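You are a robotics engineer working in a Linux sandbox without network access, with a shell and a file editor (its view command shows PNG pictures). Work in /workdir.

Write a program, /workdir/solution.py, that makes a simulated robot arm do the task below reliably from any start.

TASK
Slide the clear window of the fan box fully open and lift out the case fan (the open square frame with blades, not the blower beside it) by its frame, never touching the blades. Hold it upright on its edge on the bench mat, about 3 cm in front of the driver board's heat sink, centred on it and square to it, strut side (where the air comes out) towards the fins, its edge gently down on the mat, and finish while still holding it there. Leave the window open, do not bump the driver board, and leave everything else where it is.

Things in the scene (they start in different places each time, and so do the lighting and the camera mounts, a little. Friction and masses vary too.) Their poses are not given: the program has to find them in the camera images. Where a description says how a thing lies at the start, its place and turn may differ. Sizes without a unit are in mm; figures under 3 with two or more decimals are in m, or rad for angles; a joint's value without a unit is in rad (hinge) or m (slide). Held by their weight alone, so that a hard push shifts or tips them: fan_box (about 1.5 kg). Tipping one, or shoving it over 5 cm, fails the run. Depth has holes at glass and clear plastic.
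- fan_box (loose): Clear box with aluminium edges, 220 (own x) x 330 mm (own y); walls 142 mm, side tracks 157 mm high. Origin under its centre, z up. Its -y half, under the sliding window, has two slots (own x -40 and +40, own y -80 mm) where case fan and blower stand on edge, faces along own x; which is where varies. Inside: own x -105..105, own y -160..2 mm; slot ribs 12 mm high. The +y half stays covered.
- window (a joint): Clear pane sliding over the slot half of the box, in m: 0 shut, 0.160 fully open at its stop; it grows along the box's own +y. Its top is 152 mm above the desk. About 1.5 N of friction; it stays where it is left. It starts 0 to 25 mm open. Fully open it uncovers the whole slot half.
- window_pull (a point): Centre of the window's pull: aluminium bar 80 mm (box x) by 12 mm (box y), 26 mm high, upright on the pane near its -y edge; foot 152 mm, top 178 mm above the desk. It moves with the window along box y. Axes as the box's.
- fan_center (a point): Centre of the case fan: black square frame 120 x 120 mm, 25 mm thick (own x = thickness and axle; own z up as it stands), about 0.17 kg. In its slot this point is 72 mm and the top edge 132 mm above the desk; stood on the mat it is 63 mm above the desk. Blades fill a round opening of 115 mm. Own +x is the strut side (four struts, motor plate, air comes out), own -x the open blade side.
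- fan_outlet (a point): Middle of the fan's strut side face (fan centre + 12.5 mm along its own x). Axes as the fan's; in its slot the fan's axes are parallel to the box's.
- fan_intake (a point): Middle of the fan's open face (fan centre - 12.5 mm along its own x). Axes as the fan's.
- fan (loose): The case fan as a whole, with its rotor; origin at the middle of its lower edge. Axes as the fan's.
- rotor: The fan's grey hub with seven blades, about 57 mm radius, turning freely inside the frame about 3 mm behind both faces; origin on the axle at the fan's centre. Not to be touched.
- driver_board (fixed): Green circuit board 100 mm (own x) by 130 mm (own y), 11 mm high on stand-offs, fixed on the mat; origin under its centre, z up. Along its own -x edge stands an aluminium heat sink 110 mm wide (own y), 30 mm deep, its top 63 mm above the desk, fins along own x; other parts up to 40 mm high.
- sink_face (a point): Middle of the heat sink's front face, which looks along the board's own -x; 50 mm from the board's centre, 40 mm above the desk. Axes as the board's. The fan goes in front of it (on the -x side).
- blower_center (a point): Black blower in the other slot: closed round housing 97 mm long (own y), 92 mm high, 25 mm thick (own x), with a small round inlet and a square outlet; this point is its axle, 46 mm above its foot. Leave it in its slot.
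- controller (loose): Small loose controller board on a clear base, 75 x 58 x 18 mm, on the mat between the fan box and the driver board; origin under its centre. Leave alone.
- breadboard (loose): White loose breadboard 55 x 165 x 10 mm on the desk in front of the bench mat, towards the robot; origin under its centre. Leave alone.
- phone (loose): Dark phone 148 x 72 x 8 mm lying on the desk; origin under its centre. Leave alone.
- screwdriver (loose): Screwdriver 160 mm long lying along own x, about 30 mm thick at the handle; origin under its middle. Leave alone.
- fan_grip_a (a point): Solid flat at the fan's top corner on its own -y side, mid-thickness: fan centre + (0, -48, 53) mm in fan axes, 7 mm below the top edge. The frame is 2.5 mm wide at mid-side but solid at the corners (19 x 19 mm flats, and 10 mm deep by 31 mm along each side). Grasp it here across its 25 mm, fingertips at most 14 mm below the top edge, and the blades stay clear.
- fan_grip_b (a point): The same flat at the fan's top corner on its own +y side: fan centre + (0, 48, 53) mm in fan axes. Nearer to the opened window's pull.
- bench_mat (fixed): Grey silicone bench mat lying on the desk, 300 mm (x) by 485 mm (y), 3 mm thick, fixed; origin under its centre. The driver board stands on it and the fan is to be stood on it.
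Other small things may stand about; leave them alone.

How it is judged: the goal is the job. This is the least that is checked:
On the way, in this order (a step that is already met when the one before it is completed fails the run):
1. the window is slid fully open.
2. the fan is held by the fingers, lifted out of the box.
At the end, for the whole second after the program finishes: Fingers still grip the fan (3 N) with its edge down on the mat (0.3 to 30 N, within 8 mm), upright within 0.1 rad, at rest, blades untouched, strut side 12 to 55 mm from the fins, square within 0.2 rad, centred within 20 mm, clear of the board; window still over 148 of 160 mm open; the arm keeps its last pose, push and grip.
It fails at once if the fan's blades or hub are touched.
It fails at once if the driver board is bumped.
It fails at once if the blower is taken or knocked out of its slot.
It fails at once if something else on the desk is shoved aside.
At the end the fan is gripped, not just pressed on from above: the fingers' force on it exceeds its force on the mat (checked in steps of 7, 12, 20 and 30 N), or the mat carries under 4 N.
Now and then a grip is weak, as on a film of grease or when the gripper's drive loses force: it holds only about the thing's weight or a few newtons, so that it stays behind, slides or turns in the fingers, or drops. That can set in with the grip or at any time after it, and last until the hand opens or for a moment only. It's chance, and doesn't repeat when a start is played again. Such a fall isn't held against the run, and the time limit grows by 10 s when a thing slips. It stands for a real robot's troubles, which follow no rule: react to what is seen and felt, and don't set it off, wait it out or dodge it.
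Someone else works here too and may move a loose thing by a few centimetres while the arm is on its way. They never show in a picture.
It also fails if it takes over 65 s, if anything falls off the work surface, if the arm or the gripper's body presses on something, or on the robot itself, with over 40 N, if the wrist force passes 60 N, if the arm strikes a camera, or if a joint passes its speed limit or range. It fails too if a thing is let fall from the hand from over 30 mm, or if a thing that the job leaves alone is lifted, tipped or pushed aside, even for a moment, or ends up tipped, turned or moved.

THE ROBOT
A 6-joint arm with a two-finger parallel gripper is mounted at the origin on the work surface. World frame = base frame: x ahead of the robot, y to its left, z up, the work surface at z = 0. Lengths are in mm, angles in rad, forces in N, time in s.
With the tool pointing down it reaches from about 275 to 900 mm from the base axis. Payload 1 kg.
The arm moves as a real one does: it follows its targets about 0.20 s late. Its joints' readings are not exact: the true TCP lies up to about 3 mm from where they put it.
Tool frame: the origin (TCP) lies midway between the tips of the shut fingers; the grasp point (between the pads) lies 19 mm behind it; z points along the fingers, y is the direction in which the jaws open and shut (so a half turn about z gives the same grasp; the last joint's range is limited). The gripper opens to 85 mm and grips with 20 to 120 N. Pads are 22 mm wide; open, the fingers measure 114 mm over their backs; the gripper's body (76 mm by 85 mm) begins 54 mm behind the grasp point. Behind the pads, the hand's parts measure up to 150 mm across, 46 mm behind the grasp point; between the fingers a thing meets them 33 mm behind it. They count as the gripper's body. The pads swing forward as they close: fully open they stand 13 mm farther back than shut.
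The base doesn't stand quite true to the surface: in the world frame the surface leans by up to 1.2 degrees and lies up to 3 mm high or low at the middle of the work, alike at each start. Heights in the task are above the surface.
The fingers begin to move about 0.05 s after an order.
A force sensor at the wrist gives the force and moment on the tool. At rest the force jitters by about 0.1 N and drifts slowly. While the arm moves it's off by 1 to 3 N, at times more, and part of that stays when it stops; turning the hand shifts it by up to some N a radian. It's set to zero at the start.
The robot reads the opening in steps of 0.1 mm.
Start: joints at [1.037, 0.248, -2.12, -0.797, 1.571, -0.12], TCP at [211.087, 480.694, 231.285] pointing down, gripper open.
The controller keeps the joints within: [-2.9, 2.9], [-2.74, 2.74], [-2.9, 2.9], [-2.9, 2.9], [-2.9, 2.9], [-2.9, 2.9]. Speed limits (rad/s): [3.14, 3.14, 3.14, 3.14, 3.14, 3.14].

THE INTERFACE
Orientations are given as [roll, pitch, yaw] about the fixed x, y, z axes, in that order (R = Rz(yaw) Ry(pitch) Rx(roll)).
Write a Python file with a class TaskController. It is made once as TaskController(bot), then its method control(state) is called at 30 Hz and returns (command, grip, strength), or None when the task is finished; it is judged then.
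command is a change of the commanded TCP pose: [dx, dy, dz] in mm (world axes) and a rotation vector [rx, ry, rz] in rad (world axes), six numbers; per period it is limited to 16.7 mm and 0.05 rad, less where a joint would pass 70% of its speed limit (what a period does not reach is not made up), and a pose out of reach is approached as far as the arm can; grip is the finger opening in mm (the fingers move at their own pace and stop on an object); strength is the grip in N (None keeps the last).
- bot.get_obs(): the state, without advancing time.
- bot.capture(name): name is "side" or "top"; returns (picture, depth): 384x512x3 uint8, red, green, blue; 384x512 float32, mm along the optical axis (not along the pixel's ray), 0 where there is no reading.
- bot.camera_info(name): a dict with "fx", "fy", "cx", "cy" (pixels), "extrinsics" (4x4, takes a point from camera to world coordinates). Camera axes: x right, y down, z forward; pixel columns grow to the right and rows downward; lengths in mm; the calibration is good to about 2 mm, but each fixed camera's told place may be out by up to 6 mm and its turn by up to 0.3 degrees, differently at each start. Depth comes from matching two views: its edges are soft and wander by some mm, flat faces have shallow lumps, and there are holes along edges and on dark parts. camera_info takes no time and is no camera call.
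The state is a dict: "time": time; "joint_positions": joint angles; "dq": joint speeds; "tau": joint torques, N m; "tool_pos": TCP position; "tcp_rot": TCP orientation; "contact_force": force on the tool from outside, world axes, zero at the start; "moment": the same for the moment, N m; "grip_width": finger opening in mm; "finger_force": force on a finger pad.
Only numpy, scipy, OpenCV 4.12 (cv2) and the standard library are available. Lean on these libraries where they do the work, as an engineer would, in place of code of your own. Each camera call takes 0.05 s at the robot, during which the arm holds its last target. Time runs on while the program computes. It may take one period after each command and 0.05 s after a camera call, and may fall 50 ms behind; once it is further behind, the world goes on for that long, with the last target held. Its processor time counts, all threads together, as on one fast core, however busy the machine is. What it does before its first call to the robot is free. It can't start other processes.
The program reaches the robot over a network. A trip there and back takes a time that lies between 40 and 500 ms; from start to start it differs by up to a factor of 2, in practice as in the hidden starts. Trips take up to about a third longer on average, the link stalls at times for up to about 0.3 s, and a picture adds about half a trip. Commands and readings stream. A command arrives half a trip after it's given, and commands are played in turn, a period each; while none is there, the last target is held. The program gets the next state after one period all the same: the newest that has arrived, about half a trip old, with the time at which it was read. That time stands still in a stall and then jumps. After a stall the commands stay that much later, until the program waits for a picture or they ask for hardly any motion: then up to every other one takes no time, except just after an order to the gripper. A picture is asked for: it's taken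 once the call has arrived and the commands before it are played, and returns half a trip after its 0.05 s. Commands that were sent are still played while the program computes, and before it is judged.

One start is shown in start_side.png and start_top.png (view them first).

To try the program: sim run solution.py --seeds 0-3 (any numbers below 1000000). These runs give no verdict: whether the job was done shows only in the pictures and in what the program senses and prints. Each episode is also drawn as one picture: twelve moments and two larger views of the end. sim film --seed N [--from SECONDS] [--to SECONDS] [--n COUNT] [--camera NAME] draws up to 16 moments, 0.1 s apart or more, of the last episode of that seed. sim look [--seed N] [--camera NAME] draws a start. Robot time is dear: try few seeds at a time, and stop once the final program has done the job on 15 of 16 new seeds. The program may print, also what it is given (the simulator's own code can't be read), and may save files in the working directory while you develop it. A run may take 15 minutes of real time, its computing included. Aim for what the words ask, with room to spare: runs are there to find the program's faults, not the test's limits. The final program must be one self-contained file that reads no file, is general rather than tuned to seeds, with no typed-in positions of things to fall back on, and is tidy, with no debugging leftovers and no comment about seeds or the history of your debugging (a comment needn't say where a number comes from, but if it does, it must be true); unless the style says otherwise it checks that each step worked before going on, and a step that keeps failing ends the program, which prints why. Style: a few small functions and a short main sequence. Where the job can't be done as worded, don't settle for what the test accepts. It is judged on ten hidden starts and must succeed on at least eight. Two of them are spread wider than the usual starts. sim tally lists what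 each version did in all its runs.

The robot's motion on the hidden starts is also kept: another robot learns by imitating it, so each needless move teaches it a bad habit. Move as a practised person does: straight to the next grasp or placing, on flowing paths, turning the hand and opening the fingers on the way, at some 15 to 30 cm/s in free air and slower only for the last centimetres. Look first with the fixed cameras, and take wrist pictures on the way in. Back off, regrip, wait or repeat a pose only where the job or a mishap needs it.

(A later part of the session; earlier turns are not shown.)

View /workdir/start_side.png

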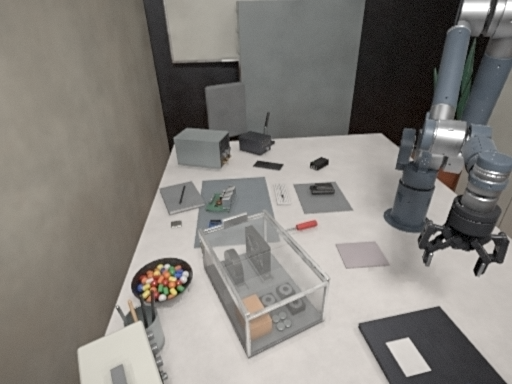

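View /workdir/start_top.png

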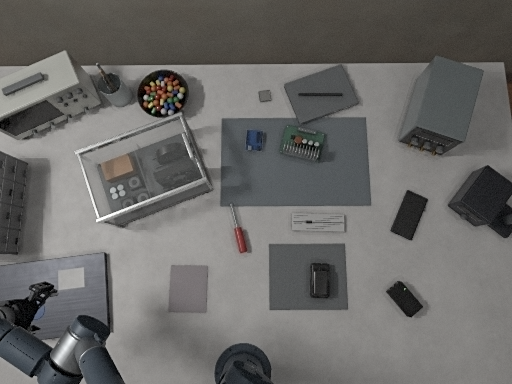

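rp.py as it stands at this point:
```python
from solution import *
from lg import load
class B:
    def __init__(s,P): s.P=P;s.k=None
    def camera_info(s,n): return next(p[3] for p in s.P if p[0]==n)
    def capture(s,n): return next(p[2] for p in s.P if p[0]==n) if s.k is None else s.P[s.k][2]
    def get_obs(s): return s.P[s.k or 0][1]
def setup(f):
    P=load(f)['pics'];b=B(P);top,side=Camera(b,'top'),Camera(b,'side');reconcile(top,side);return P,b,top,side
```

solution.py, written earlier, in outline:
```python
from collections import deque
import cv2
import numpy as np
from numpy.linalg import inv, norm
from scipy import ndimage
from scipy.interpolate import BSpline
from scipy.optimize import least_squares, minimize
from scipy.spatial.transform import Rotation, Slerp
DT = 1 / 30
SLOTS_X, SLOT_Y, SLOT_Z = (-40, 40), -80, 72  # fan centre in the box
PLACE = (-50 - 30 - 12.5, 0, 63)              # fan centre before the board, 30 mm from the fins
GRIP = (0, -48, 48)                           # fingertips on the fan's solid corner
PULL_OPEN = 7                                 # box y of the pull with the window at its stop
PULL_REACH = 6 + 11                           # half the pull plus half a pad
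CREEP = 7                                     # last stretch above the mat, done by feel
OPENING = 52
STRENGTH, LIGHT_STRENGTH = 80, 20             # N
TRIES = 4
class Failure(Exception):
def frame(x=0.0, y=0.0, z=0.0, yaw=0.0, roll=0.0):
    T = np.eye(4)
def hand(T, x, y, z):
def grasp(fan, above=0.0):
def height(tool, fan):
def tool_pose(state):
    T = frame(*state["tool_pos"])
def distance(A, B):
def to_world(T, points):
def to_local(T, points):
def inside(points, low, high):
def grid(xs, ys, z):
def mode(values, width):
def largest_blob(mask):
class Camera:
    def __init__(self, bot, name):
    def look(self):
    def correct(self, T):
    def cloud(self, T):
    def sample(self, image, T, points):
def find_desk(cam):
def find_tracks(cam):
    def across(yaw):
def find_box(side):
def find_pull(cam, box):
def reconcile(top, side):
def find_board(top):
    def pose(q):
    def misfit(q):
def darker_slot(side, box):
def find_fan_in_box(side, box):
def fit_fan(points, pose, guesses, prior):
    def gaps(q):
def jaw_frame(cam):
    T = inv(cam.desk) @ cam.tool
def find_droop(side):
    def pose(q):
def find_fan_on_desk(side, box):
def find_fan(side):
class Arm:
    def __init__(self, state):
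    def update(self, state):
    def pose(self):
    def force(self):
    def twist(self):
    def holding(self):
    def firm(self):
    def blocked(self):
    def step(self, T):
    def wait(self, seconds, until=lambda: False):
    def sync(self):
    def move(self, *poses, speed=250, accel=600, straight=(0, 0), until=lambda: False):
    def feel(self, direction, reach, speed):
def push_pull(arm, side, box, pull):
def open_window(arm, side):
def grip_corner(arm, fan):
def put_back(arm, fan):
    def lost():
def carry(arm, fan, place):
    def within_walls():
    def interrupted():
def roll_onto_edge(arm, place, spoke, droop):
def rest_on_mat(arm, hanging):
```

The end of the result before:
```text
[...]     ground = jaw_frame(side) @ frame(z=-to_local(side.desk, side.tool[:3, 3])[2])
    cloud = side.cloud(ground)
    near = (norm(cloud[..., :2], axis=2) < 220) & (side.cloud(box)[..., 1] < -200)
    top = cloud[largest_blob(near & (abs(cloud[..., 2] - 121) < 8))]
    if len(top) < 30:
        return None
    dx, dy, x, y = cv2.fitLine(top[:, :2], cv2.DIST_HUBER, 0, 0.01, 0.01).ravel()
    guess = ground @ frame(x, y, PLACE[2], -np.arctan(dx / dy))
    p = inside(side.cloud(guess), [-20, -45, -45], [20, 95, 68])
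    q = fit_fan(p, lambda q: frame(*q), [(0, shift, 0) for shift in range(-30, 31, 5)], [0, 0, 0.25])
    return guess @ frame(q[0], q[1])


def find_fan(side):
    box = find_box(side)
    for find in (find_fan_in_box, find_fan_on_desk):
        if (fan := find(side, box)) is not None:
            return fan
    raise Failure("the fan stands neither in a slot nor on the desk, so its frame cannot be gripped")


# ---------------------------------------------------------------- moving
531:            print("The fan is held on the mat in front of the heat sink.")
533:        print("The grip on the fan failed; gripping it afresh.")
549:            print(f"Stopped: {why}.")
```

```bash
cd /workdir; cat > v10.py <<'E'
from rp import *
import solution as S,glob
sc=[];m=S.minimize
def mm(*a,**k): r=m(*a,**k);sc.append(-r.fun);return r
S.minimize=mm;R=[]
for f in sorted(glob.glob('data/r_*')):
    P,b,top,side=setup(f[7:-4]);B_=find_board(top);box=find_box(side);tr=find_tracks(top);pl=find_pull(side,box)
    e=inside(side.cloud(box),[-90,158,133],[90,168,147]);o=inside(side.cloud(box),[-90,-30,133],[90,300,147])
    R.append([sc[-1],len(e),len(o)-len(e),pl,len(inside(side.cloud(box),[-35,-230,162],[35,60,182])),len(inside(top.cloud(tr),[-35,-230,168],[35,60,182])),find_pull(top,tr),(inv(find_tracks(side))@box)[1,3],np.arctan2(box[1,0],box[0,0]),np.arctan2(B_[1,0],B_[0,0])])
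print(len(R),'score endpts clutter pull npull_side npull_top pull_in_top_tracks box_in_side_tracks boxyaw boardyaw');print(np.min(R,0));print(np.max(R,0))
E
python3 v10.py; grep -c '#D' solution.py; sim run solution.py --seeds 100-107
```

```text
27 score endpts clutter pull npull_side npull_top pull_in_top_tracks box_in_side_tracks boxyaw boardyaw
[   0.824  162.       0.    -154.278   86.      71.    -144.489  -28.955   -0.489   -0.463]
[   0.933  253.      19.    -129.156  144.     136.    -122.527   -7.716    0.291    0.051]
0
seed 100: ran (16.57 s, 0.12 s of it while the program computed)
  peaks (forces smoothed over 0.04 s; joint_speed as a share of its limit): {'wrist_N': 5.22, 'joint_speed': 0.23}
  printed:
    The fan is held on the mat in front of the heat sink.
seed 101: ran (16.64 s, 0.12 s of it while the program computed)
  peaks (forces smoothed over 0.04 s; joint_speed as a share of its limit): {'wrist_N': 6.23, 'joint_speed': 0.26}
  printed:
    The fan is held on the mat in front of the heat sink.
seed 102: ran (16.93 s, 0.17 s of it while the program computed)
  peaks (forces smoothed over 0.04 s; joint_speed as a share of its limit): {'wrist_N': 5.55, 'joint_speed': 0.25}
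  printed:
    The fan is held on the mat in front of the heat sink.
seed 103: ran (15.13 s, 0.18 s of it while the program computed)
  peaks (forces smoothed over 0.04 s; joint_speed as a share of its limit): {'wrist_N': 5.48, 'joint_speed': 0.22}
  printed:
    The fan is held on the mat in front of the heat sink.
seed 104: ran (15.37 s, 0.12 s of it while the program computed)
  peaks (forces smoothed over 0.04 s; joint_speed as a share of its limit): {'wrist_N': 5.19, 'joint_speed': 0.22}
  printed:
    The fan is held on the mat in front of the heat sink.
seed 105: ran (15.99 s, 0.12 s of it while the program computed)
  peaks (forces smoothed over 0.04 s; joint_speed as a share of its limit): {'wrist_N': 6.58, 'joint_speed': 0.21}
  printed:
    The fan is held on the mat in front of the heat sink.
seed 106: ran (16.21 s, 0.14 s of it while the program computed)
  peaks (forces smoothed over 0.04 s; joint_speed as a share of its limit): {'wrist_N': 6.47, 'joint_speed': 0.25}
  printed:
    The fan is held on the mat in front of the heat sink.
seed 107: ran (15.27 s, 0.12 s of it while the program computed)
  peaks (forces smoothed over 0.04 s; joint_speed as a share of its limit): {'wrist_N': 5.99, 'joint_speed': 0.26}
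  printed:
    The fan is held on the mat in front of the heat sink.
seed 100 drawn, picture: /workdir/pics/film_44_100.png
seed 101 drawn, picture: /workdir/pics/film_44_101.png
seed 102 drawn, picture: /workdir/pics/film_44_102.png
seed 103 drawn, picture: /workdir/pics/film_44_103.png
seed 104 drawn, picture: /workdir/pics/film_44_104.png
seed 105 drawn, picture: /workdir/pics/film_44_105.png
seed 106 drawn, picture: /workdir/pics/film_44_106.png
seed 107 drawn, picture: /workdir/pics/film_44_107.png
8 run
```

```bash
cd /workdir; sim run solution.py --seeds 108-115 | grep -v drawn; cat > ends.py <<'E'
import cv2,glob,numpy as np
for n,S in enumerate((range(100,108),range(108,116))):
    R=[]
    for s in S:
        a=cv2.imread(glob.glob(f'pics/film_*_{s}.png')[0]);b=np.hstack([cv2.resize(a[775:1005,50:450],None,fx=1.6,fy=1.6,interpolation=cv2.INTER_CUBIC),cv2.resize(a[830:1010,790:970],(368,368),interpolation=cv2.INTER_CUBIC)]);b=(255*(b/255)**.8).astype('u1');cv2.putText(b,str(s),(5,360),0,.8,(0,0,255),2);R.append(b)
    cv2.imwrite(f'pics/e{n}.png',np.vstack([np.hstack(R[k:k+2]) for k in range(0,8,2)]))
E
python3 ends.py
```

View /workdir/pics/e0.png

View /workdir/pics/e1.png

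```text
seed 108: ran (15.81 s, 0.12 s of it while the program computed)
  peaks (forces smoothed over 0.04 s; joint_speed as a share of its limit): {'wrist_N': 5.6, 'joint_speed': 0.24}
  printed:
    The fan is held on the mat in front of the heat sink.
seed 109: ran (16.75 s, 0.12 s of it while the program computed)
  peaks (forces smoothed over 0.04 s; joint_speed as a share of its limit): {'wrist_N': 5.43, 'joint_speed': 0.25}
  printed:
    The fan is held on the mat in front of the heat sink.
seed 110: ran (15.68 s, 0.12 s of it while the program computed)
  peaks (forces smoothed over 0.04 s; joint_speed as a share of its limit): {'wrist_N': 5.66, 'joint_speed': 0.26}
  printed:
    The fan is held on the mat in front of the heat sink.
seed 111: ran (13.33 s, 0.12 s of it while the program computed)
  peaks (forces smoothed over 0.04 s; joint_speed as a share of its limit): {'wrist_N': 17.99, 'joint_speed': 0.22}
  printed:
    The grip on the fan failed; gripping it afresh.
    Stopped: the fan stands neither in a slot nor on the desk, so its frame cannot be gripped.
seed 112: ran (15.29 s, 0.12 s of it while the program computed)
  peaks (forces smoothed over 0.04 s; joint_speed as a share of its limit): {'wrist_N': 6.0, 'joint_speed': 0.27}
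  printed:
    The fan is held on the mat in front of the heat sink.
seed 113: ran (16.29 s, 0.12 s of it while the program computed)
  peaks (forces smoothed over 0.04 s; joint_speed as a share of its limit): {'wrist_N': 5.97, 'joint_speed': 0.26}
  printed:
    The fan is held on the mat in front of the heat sink.
seed 114: ran (16.27 s, 0.12 s of it while the program computed)
  peaks (forces smoothed over 0.04 s; joint_speed as a share of its limit): {'wrist_N': 5.46, 'joint_speed': 0.24}
  printed:
    The fan is held on the mat in front of the heat sink.
seed 115: ran (17.31 s, 0.12 s of it while the program computed)
  peaks (forces smoothed over 0.04 s; joint_speed as a share of its limit): {'wrist_N': 5.86, 'joint_speed': 0.26}
  printed:
    The fan is held on the mat in front of the heat sink.
8 run
```

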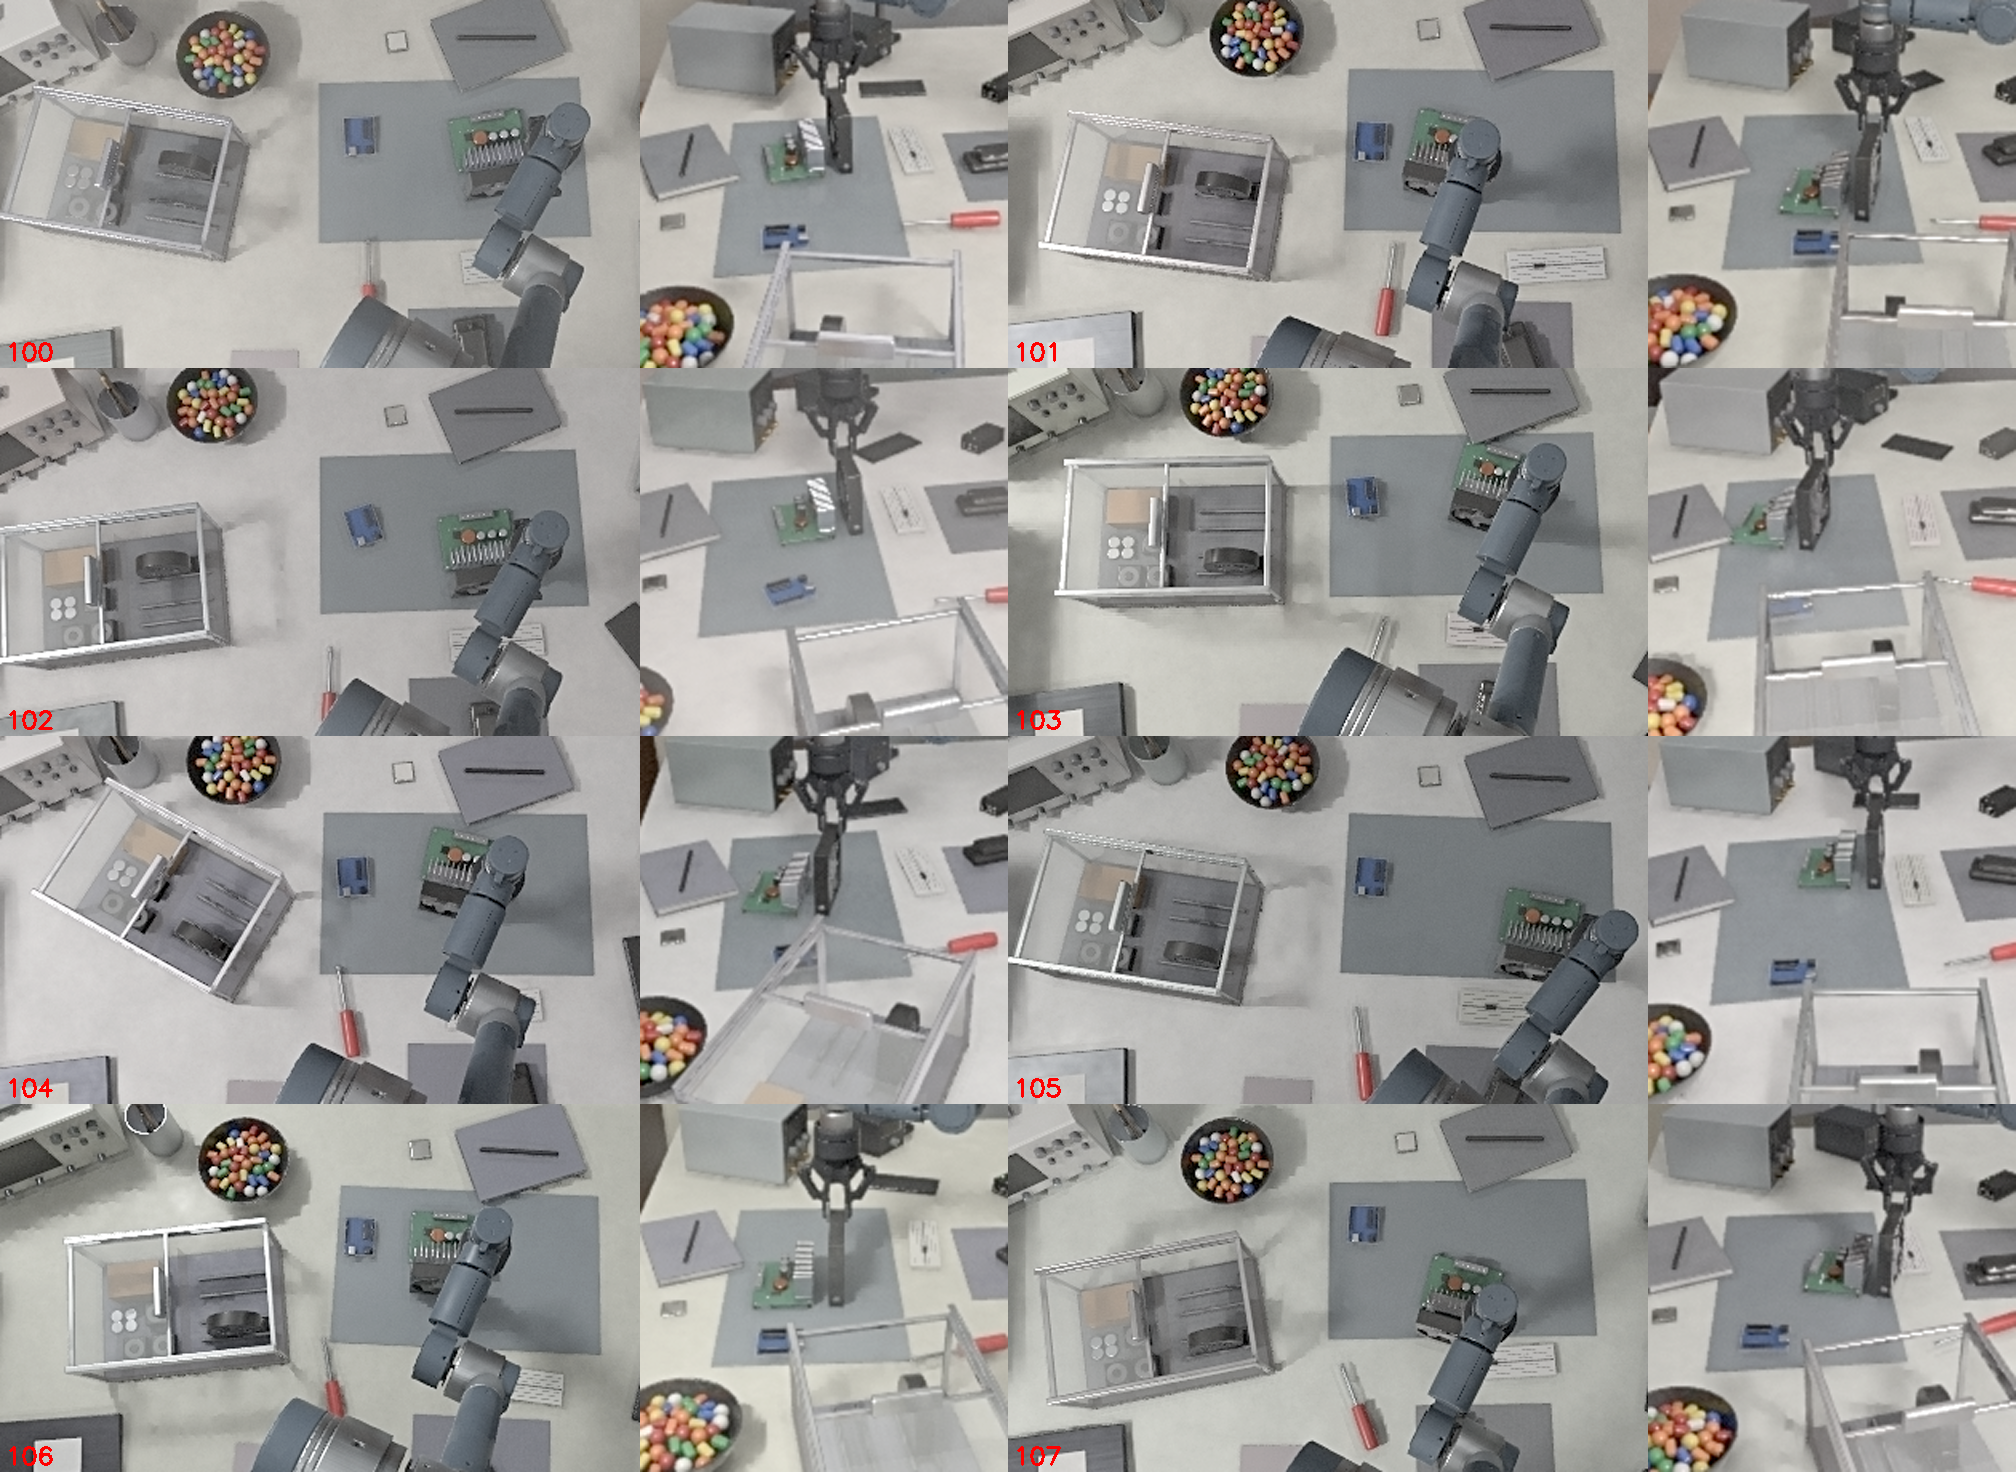

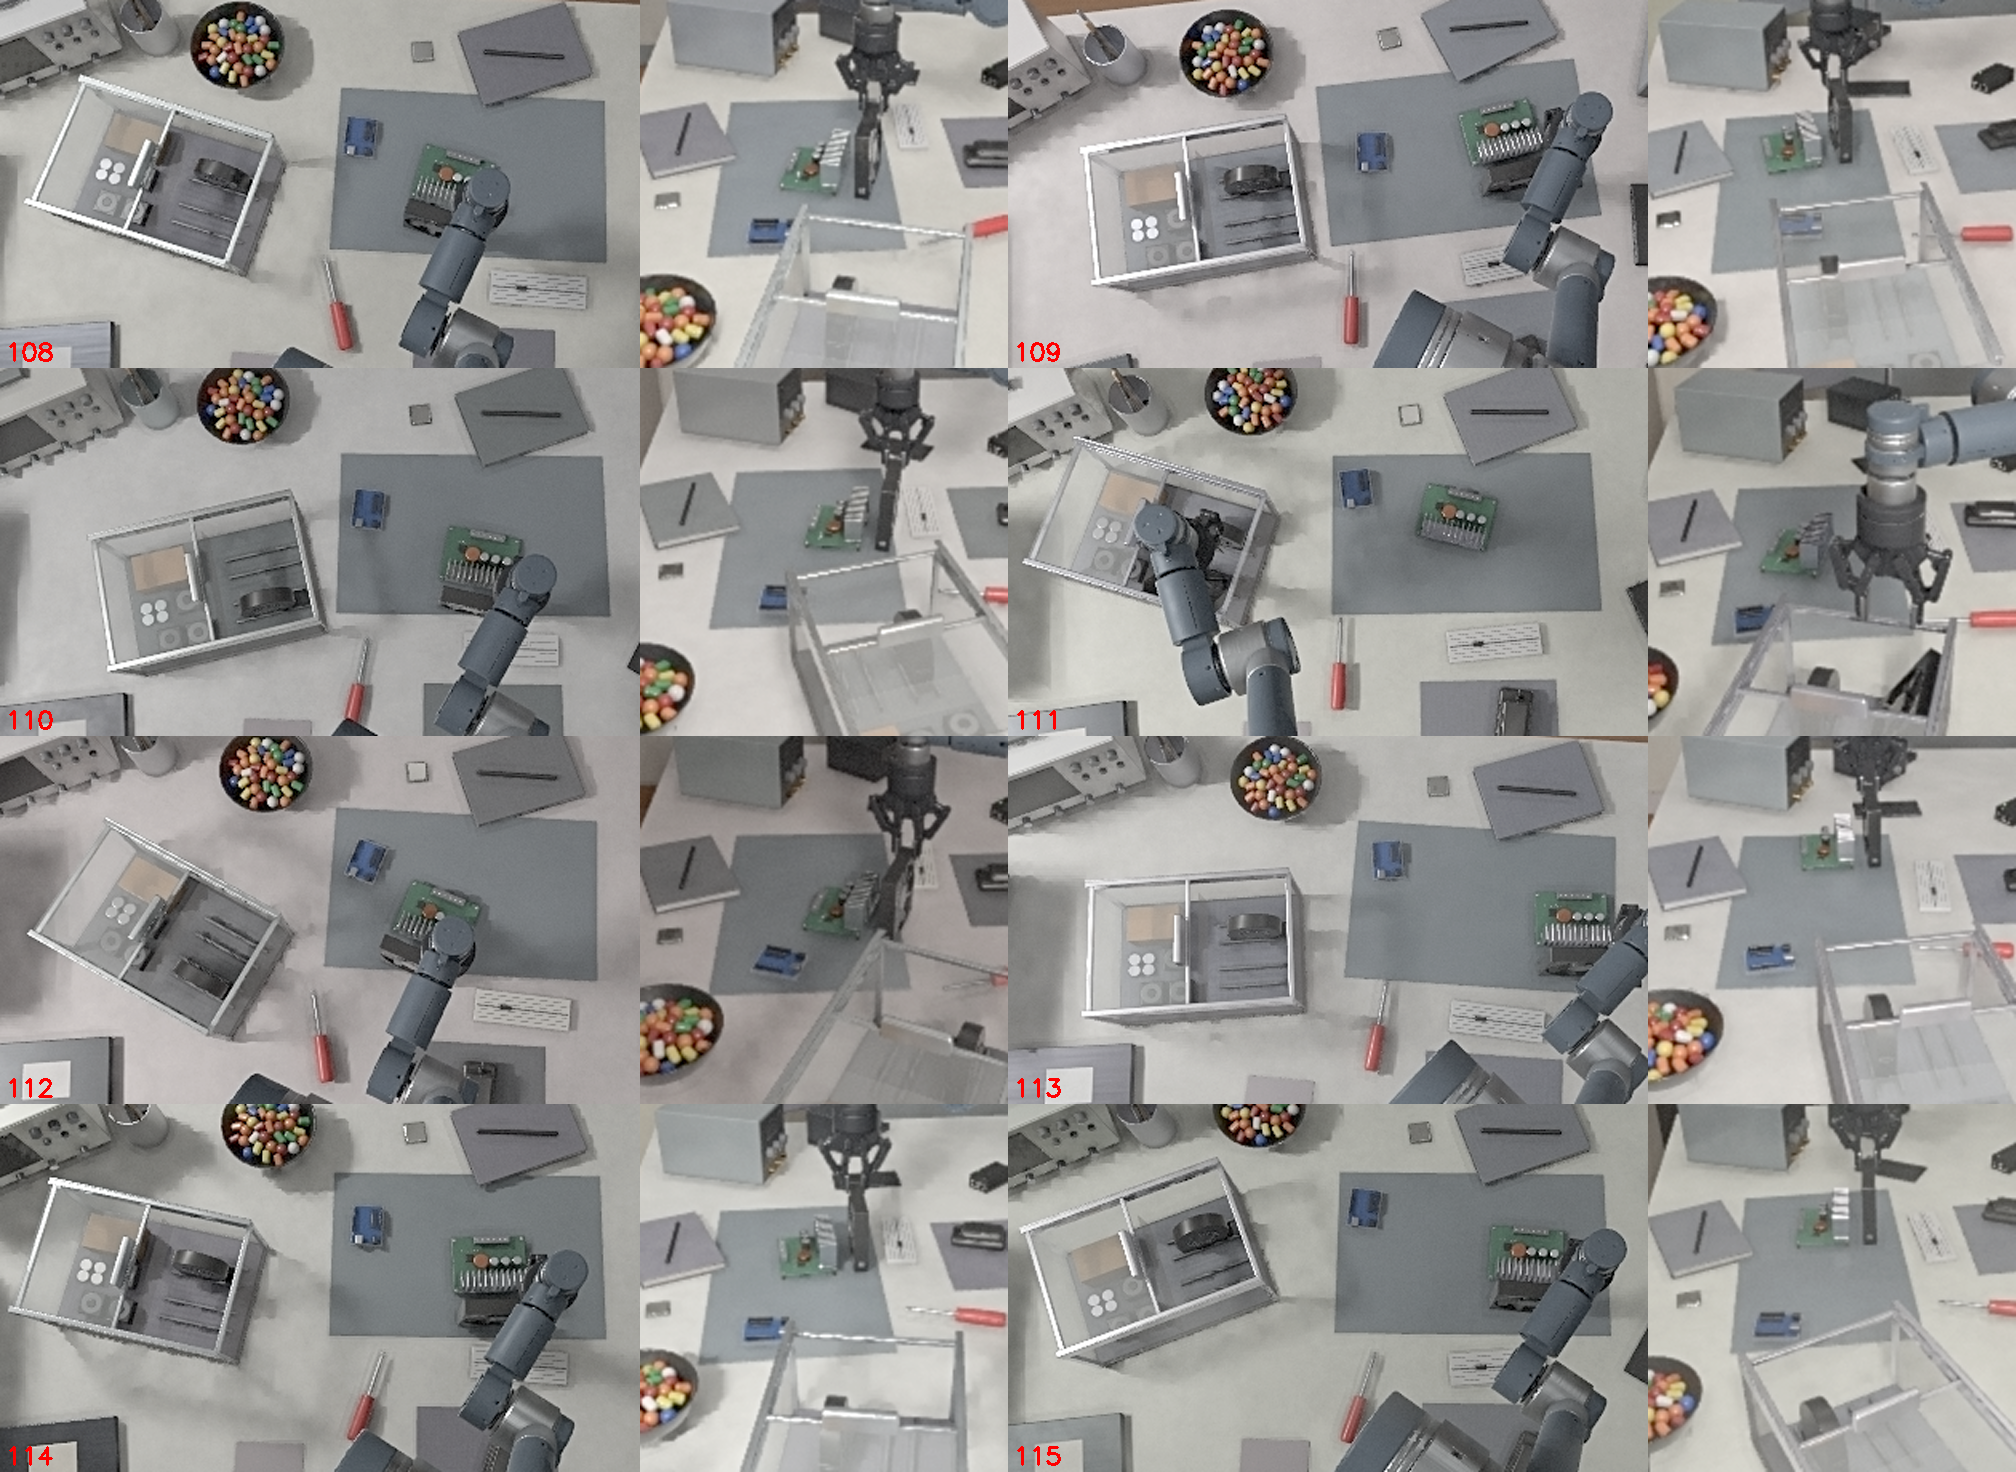

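```bash
cd /workdir; sim film --seed 111 --from 8.4 --to 11.4 --n 16; python3 -c "
import cv2,glob,numpy as np
a=cv2.imread(sorted(glob.glob('pics/part*_111.png'))[-1]);T=[a[225*i:225*i+225,300*j:300*j+300] for i in range(4) for j in range(4)]
R=[]
for t in T:
    b=cv2.resize(t[85:185,110:210],None,fx=4.5,fy=4.5,interpolation=cv2.INTER_CUBIC);b[:14,:70]=t[:14,:70];R.append((255*(b/255)**.7).astype('u1'))
cv2.imwrite('pics/q.png',np.vstack([np.hstack(R[k:k+4]) for k in range(0,16,4)]))"
```

View /workdir/pics/q.png

```text
picture: /workdir/pics/part_2_111.png
```

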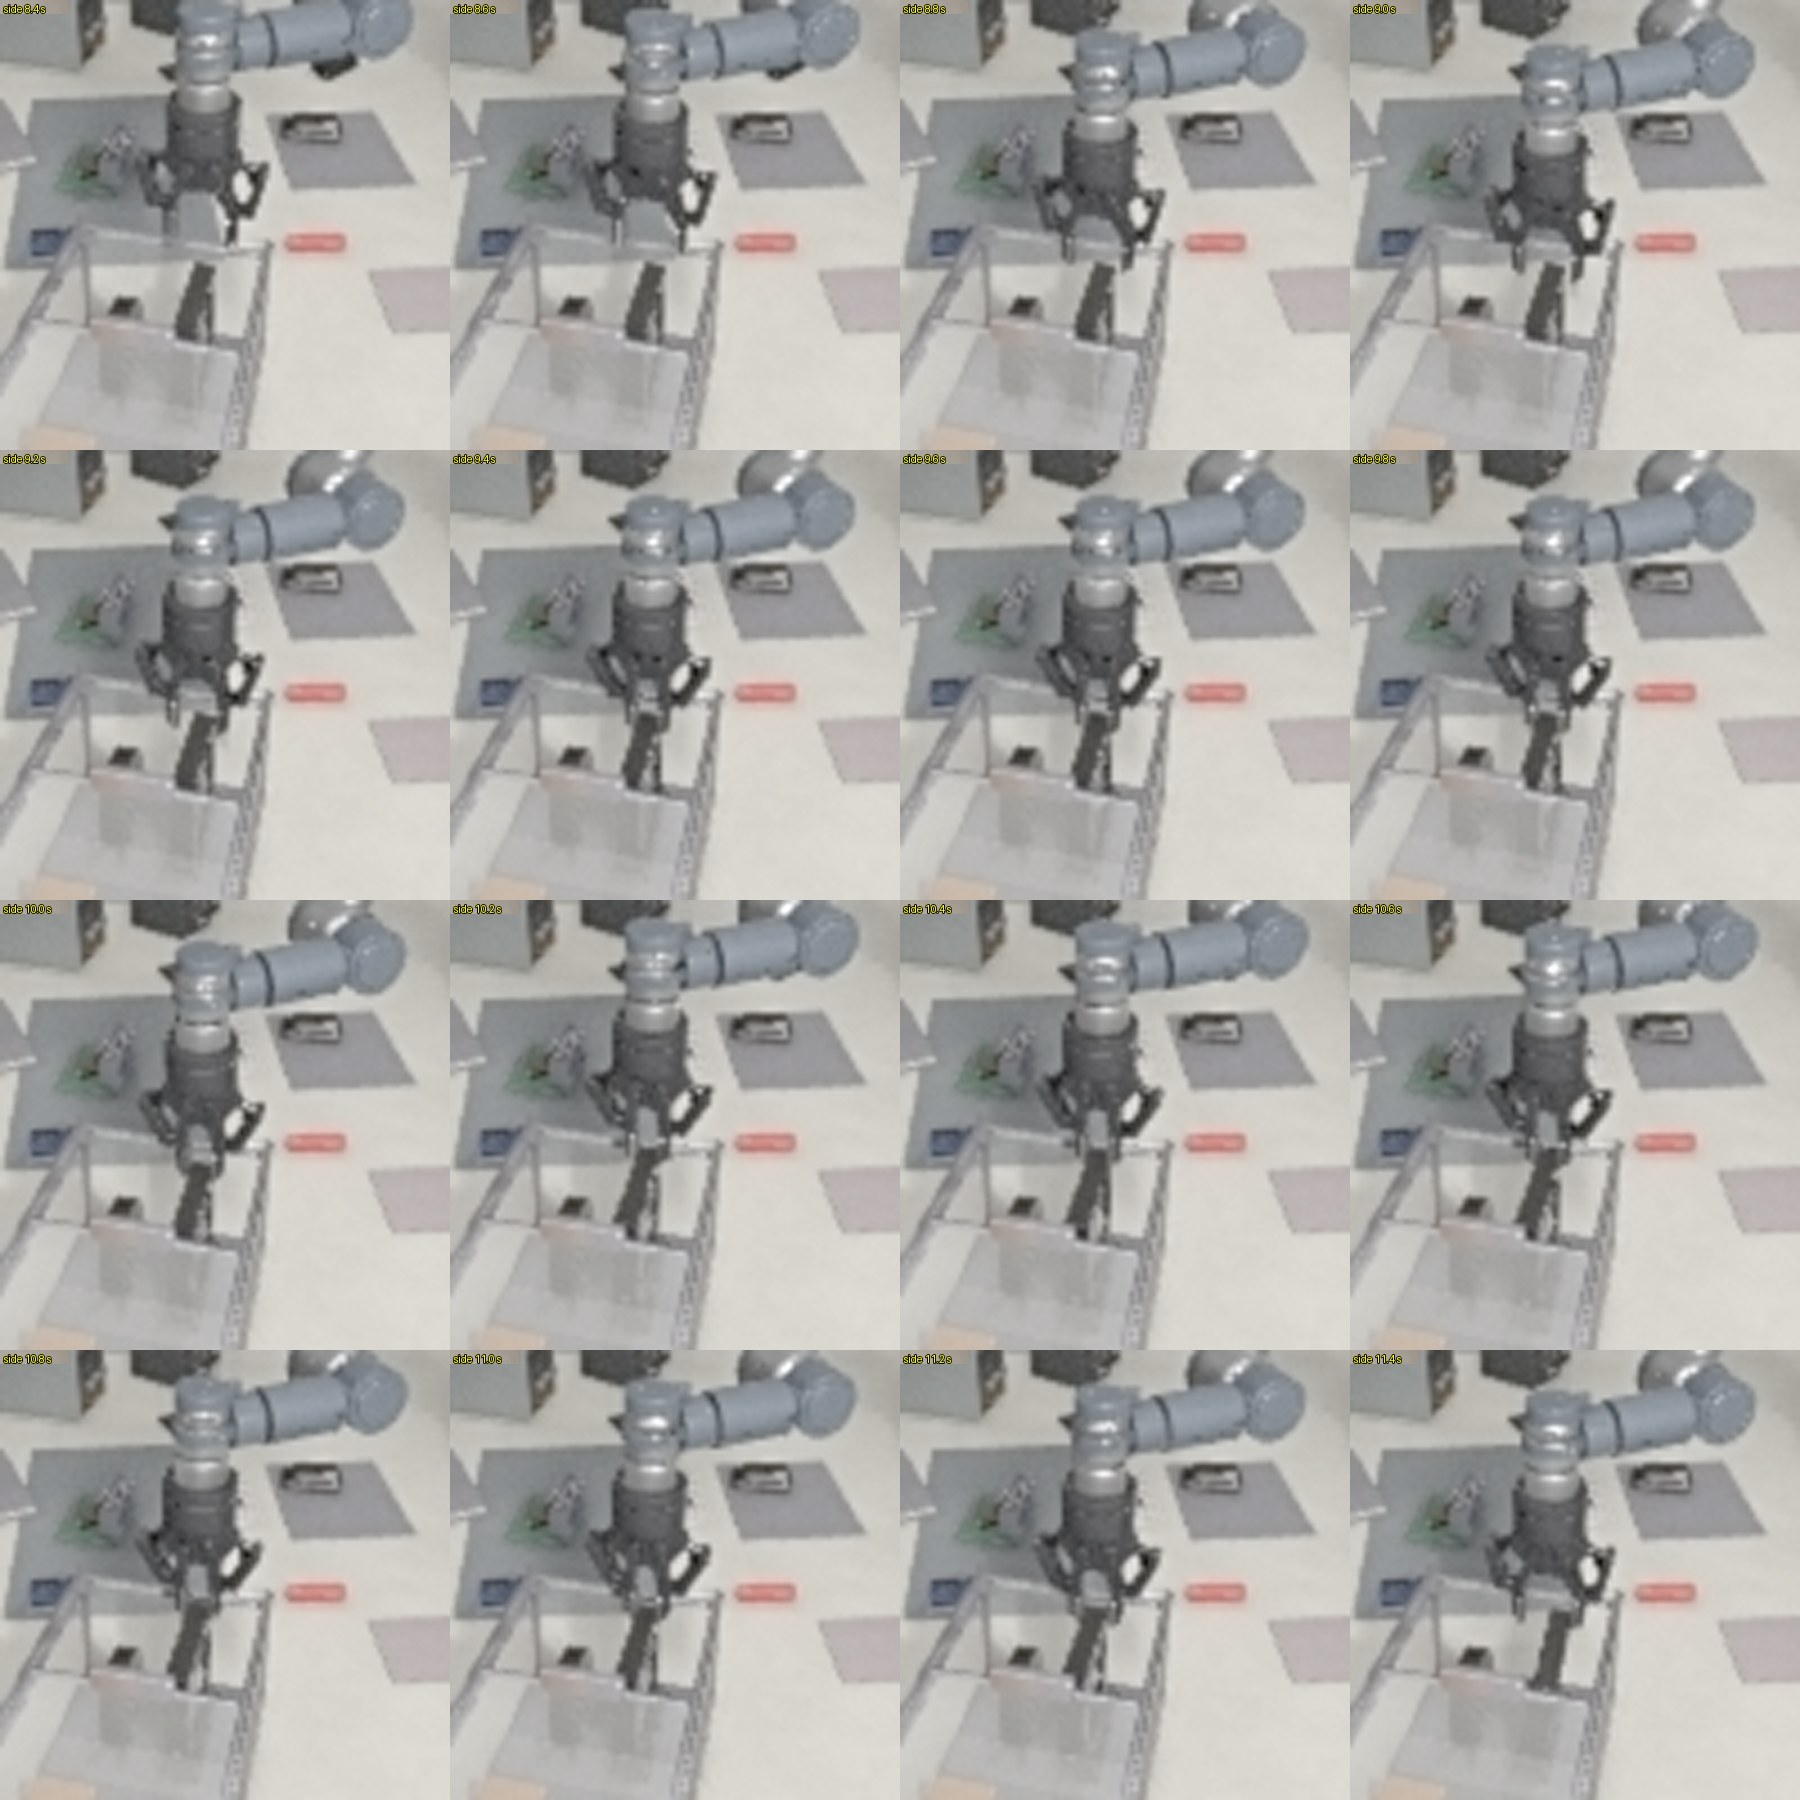

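```bash
cd /workdir; sim tally; grep -nE "seed|open\(|pickle|#D" solution.py; wc -l solution.py; mkdir -p dev && mv v*.py lg.py rp.py fin.py ends.py ed.py mot1.py probe.py work.py dev.py devf.py wrap.txt data dev/; ls
```

```text
versions 1-5: 25 runs
version 6, devf.py: 1 runs, on seeds 22; peak wrist force 5 N, highest fall 0 mm, largest shift of a thing to be left alone 6 mm
version 7, devf.py: 1 runs, on seeds 23; peak wrist force 7 N, highest fall 0 mm, largest shift of a thing to be left alone 2 mm
version 8, devf.py: 1 runs, on seeds 24; peak wrist force 9 N, highest fall 0 mm, largest shift of a thing to be left alone 6 mm
version 9, devf.py: 1 runs, on seeds 25; peak wrist force 5 N, highest fall 0 mm, largest shift of a thing to be left alone 7 mm
version 10, devf.py: 1 runs, on seeds 26; peak wrist force 6 N, highest fall 0 mm, largest shift of a thing to be left alone 4 mm
version 11, devf.py: 1 runs, on seeds 27; peak wrist force 6 N, highest fall 0 mm, largest shift of a thing to be left alone 6 mm
version 12, devf.py: 1 runs, on seeds 28; peak wrist force 7 N, highest fall 128 mm, largest shift of a thing to be left alone 5 mm
version 13, devf.py: 1 runs, on seeds 29; peak wrist force 5 N, highest fall 127 mm, largest shift of a thing to be left alone 8 mm
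version 14, devf.py: 1 runs, on seeds 30; peak wrist force 7 N, highest fall 77 mm, largest shift of a thing to be left alone 4 mm
version 15, devf.py: 1 runs, on seeds 31; peak wrist force 16 N, highest fall 1 mm, largest shift of a thing to be left alone 3 mm
version 16, devf.py: 1 runs, on seeds 32; peak wrist force 7 N, highest fall 2 mm, largest shift of a thing to be left alone 6 mm
version 17, solution.py as it stands: 16 runs, on seeds 100-115; peak wrist force 18 N, highest fall 0 mm, largest shift of a thing to be left alone 6 mm
550 solution.py
dev
pics
solution.py
start_side.png
start_top.png
```

```bash
cd /workdir/dev; cat > v11.py <<'E'
import sys;sys.path.append('..');sys.dont_write_bytecode=True
from rp import *
R=[]
for seed,f,t in ((22,'283179',6),(23,'300956',2),(24,'300488',6),(25,'285836',7),(26,'314788',4),(27,'289227',6),(29,'314588',8),(31,'290058',3),(32,'304176',6)):
    P,b,top,side=setup(f);b0=find_box(side);a0=top.rgb;o=[];x=-to_local(b0,darker_slot(side,b0)[:3,3])[0]
    for k in (4 if seed==31 else 3,len(P)-2):
        b.k=k;T=inv(b0)@find_box(side.look());o.append(np.r_[(to_world(T,[x,-80,0])-[x,-80,0])[:2],np.degrees(T[1,0])].round(1))
    print(seed,'tally',t,'after window',o[0],'end',o[1])
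    b.k=len(P)-1;top.look()
    if seed in(23,25,29,32): R.append(cv2.resize(np.hstack([a0[60:330,40:460,::-1],np.clip(128+2*(top.rgb.astype(int)-a0),0,255).astype('u1')[60:330,40:460,::-1]]),None,fx=1.8,fy=1.8))
cv2.imwrite('../pics/c.png',np.vstack(R))
E
python3 v11.py
```

View /workdir/pics/c.png

```text
22 tally 6 after window [-0.3  3.4 -0.6] end [-4.3  2.5 -1.5]
23 tally 2 after window [-0.4  2.3 -0.2] end [ 0.1  2.1 -0.1]
24 tally 6 after window [-0.2  3.3 -0.3] end [-3.6  3.7 -1. ]
25 tally 7 after window [-0.4  2.5 -0.5] end [-6.   1.1 -1.8]
26 tally 4 after window [ 0.3  2.6 -0.4] end [-1.9  3.  -1. ]
27 tally 6 after window [-0.5  3.5 -0.5] end [-3.6  4.  -1.3]
29 tally 8 after window [-0.4  3.4 -0.6] end [-6.  4. -2.]
31 tally 3 after window [ 0.1  3.  -0.1] end [ 0.1  3.  -0.1]
32 tally 6 after window [-0.5  3.3 -0.4] end [-4.6  3.5 -1.5]
```

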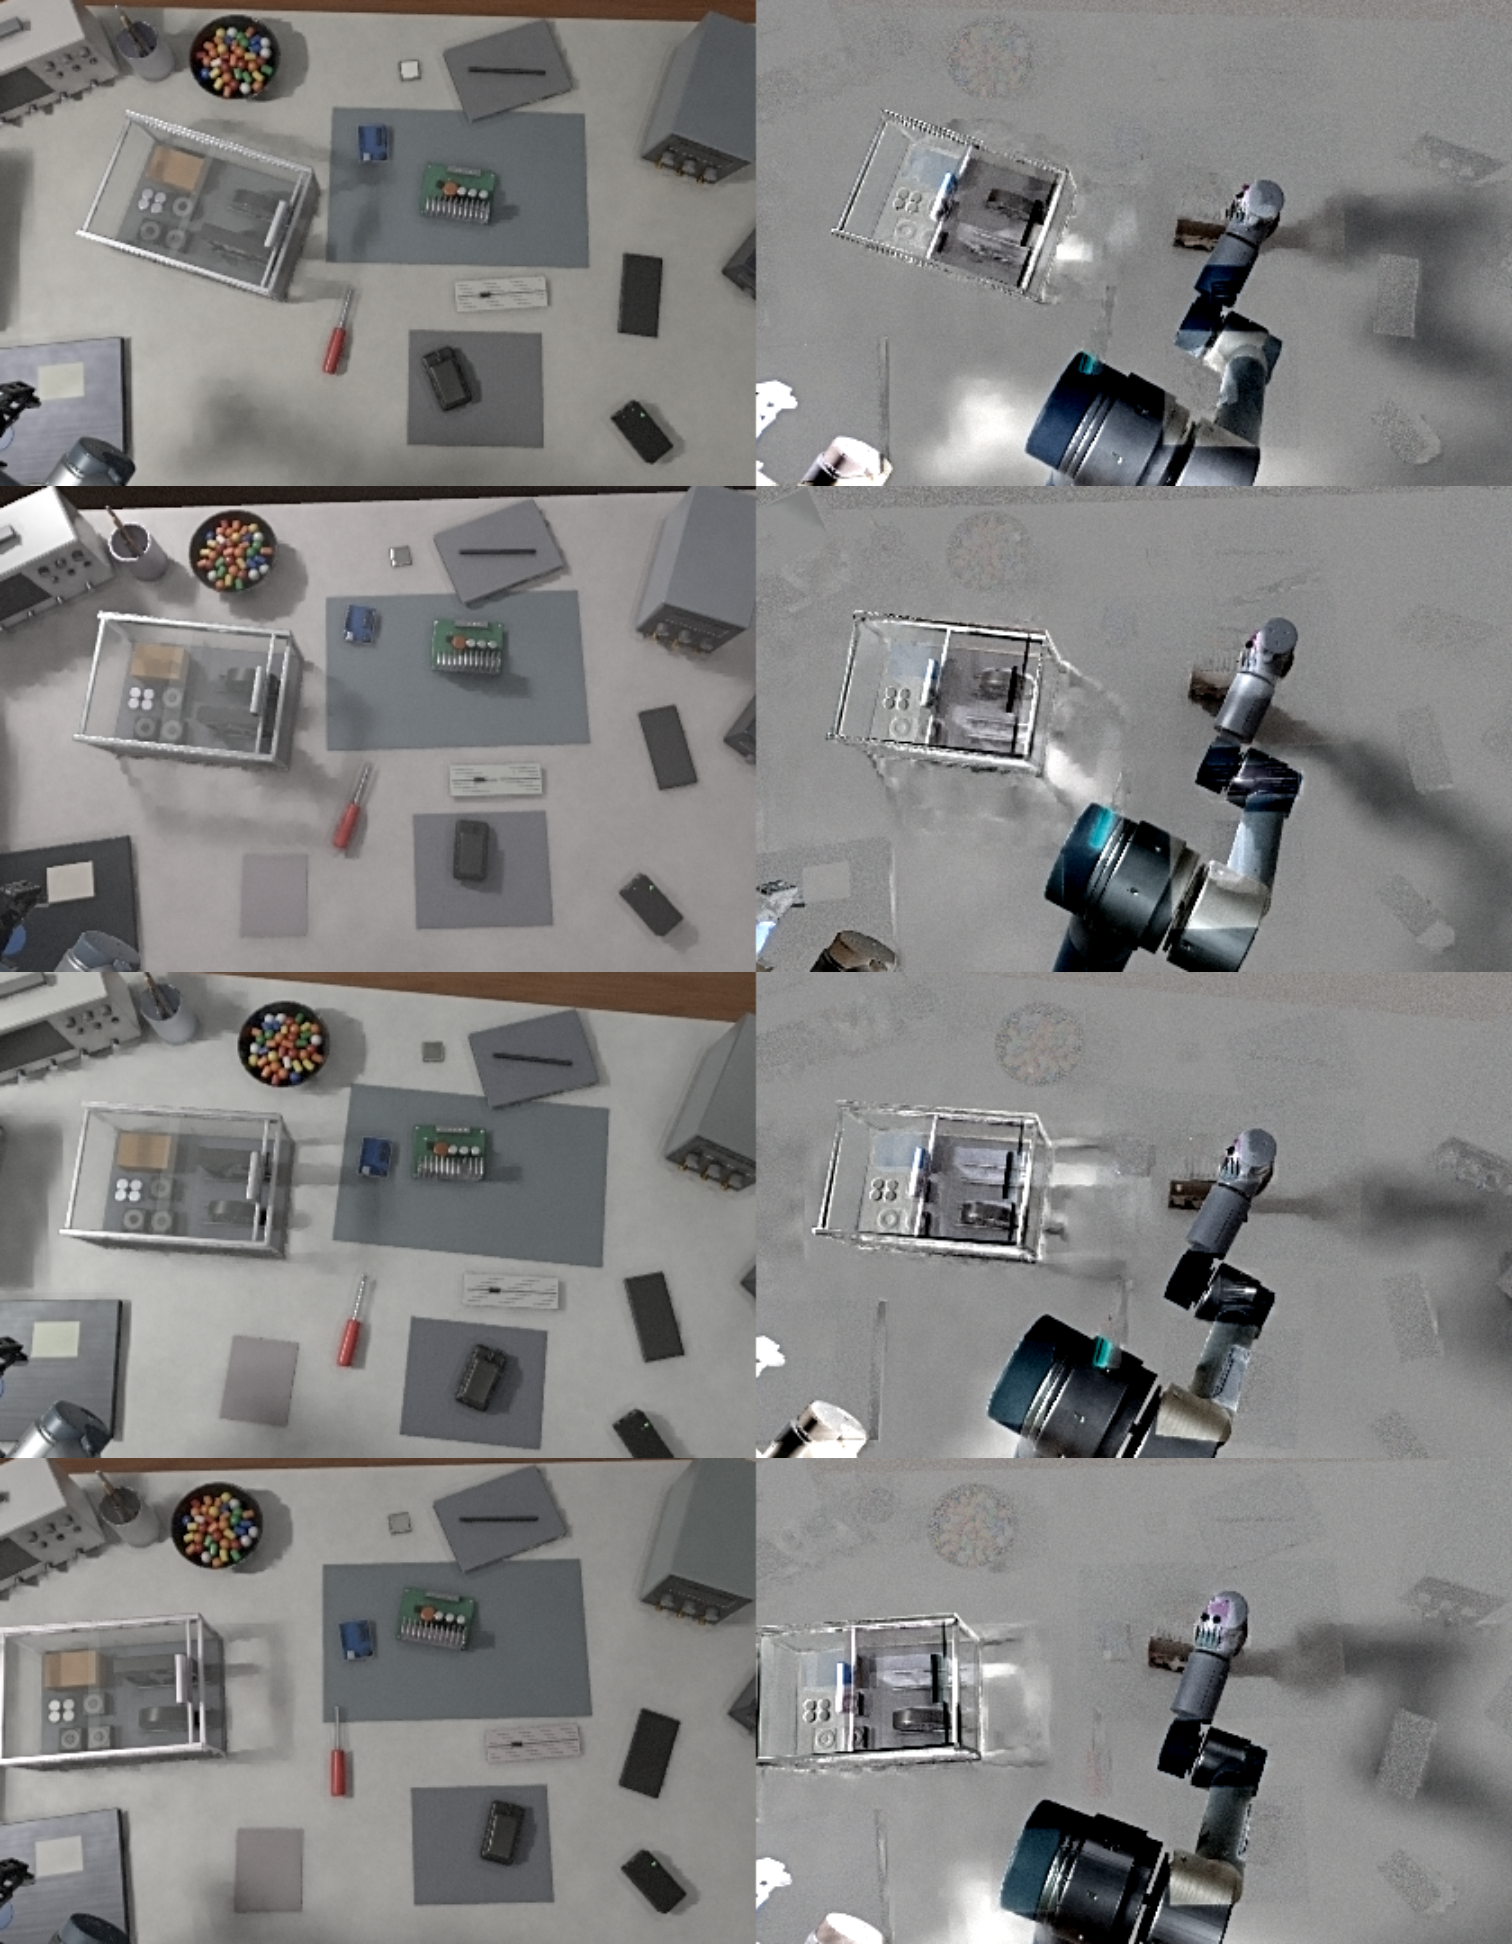

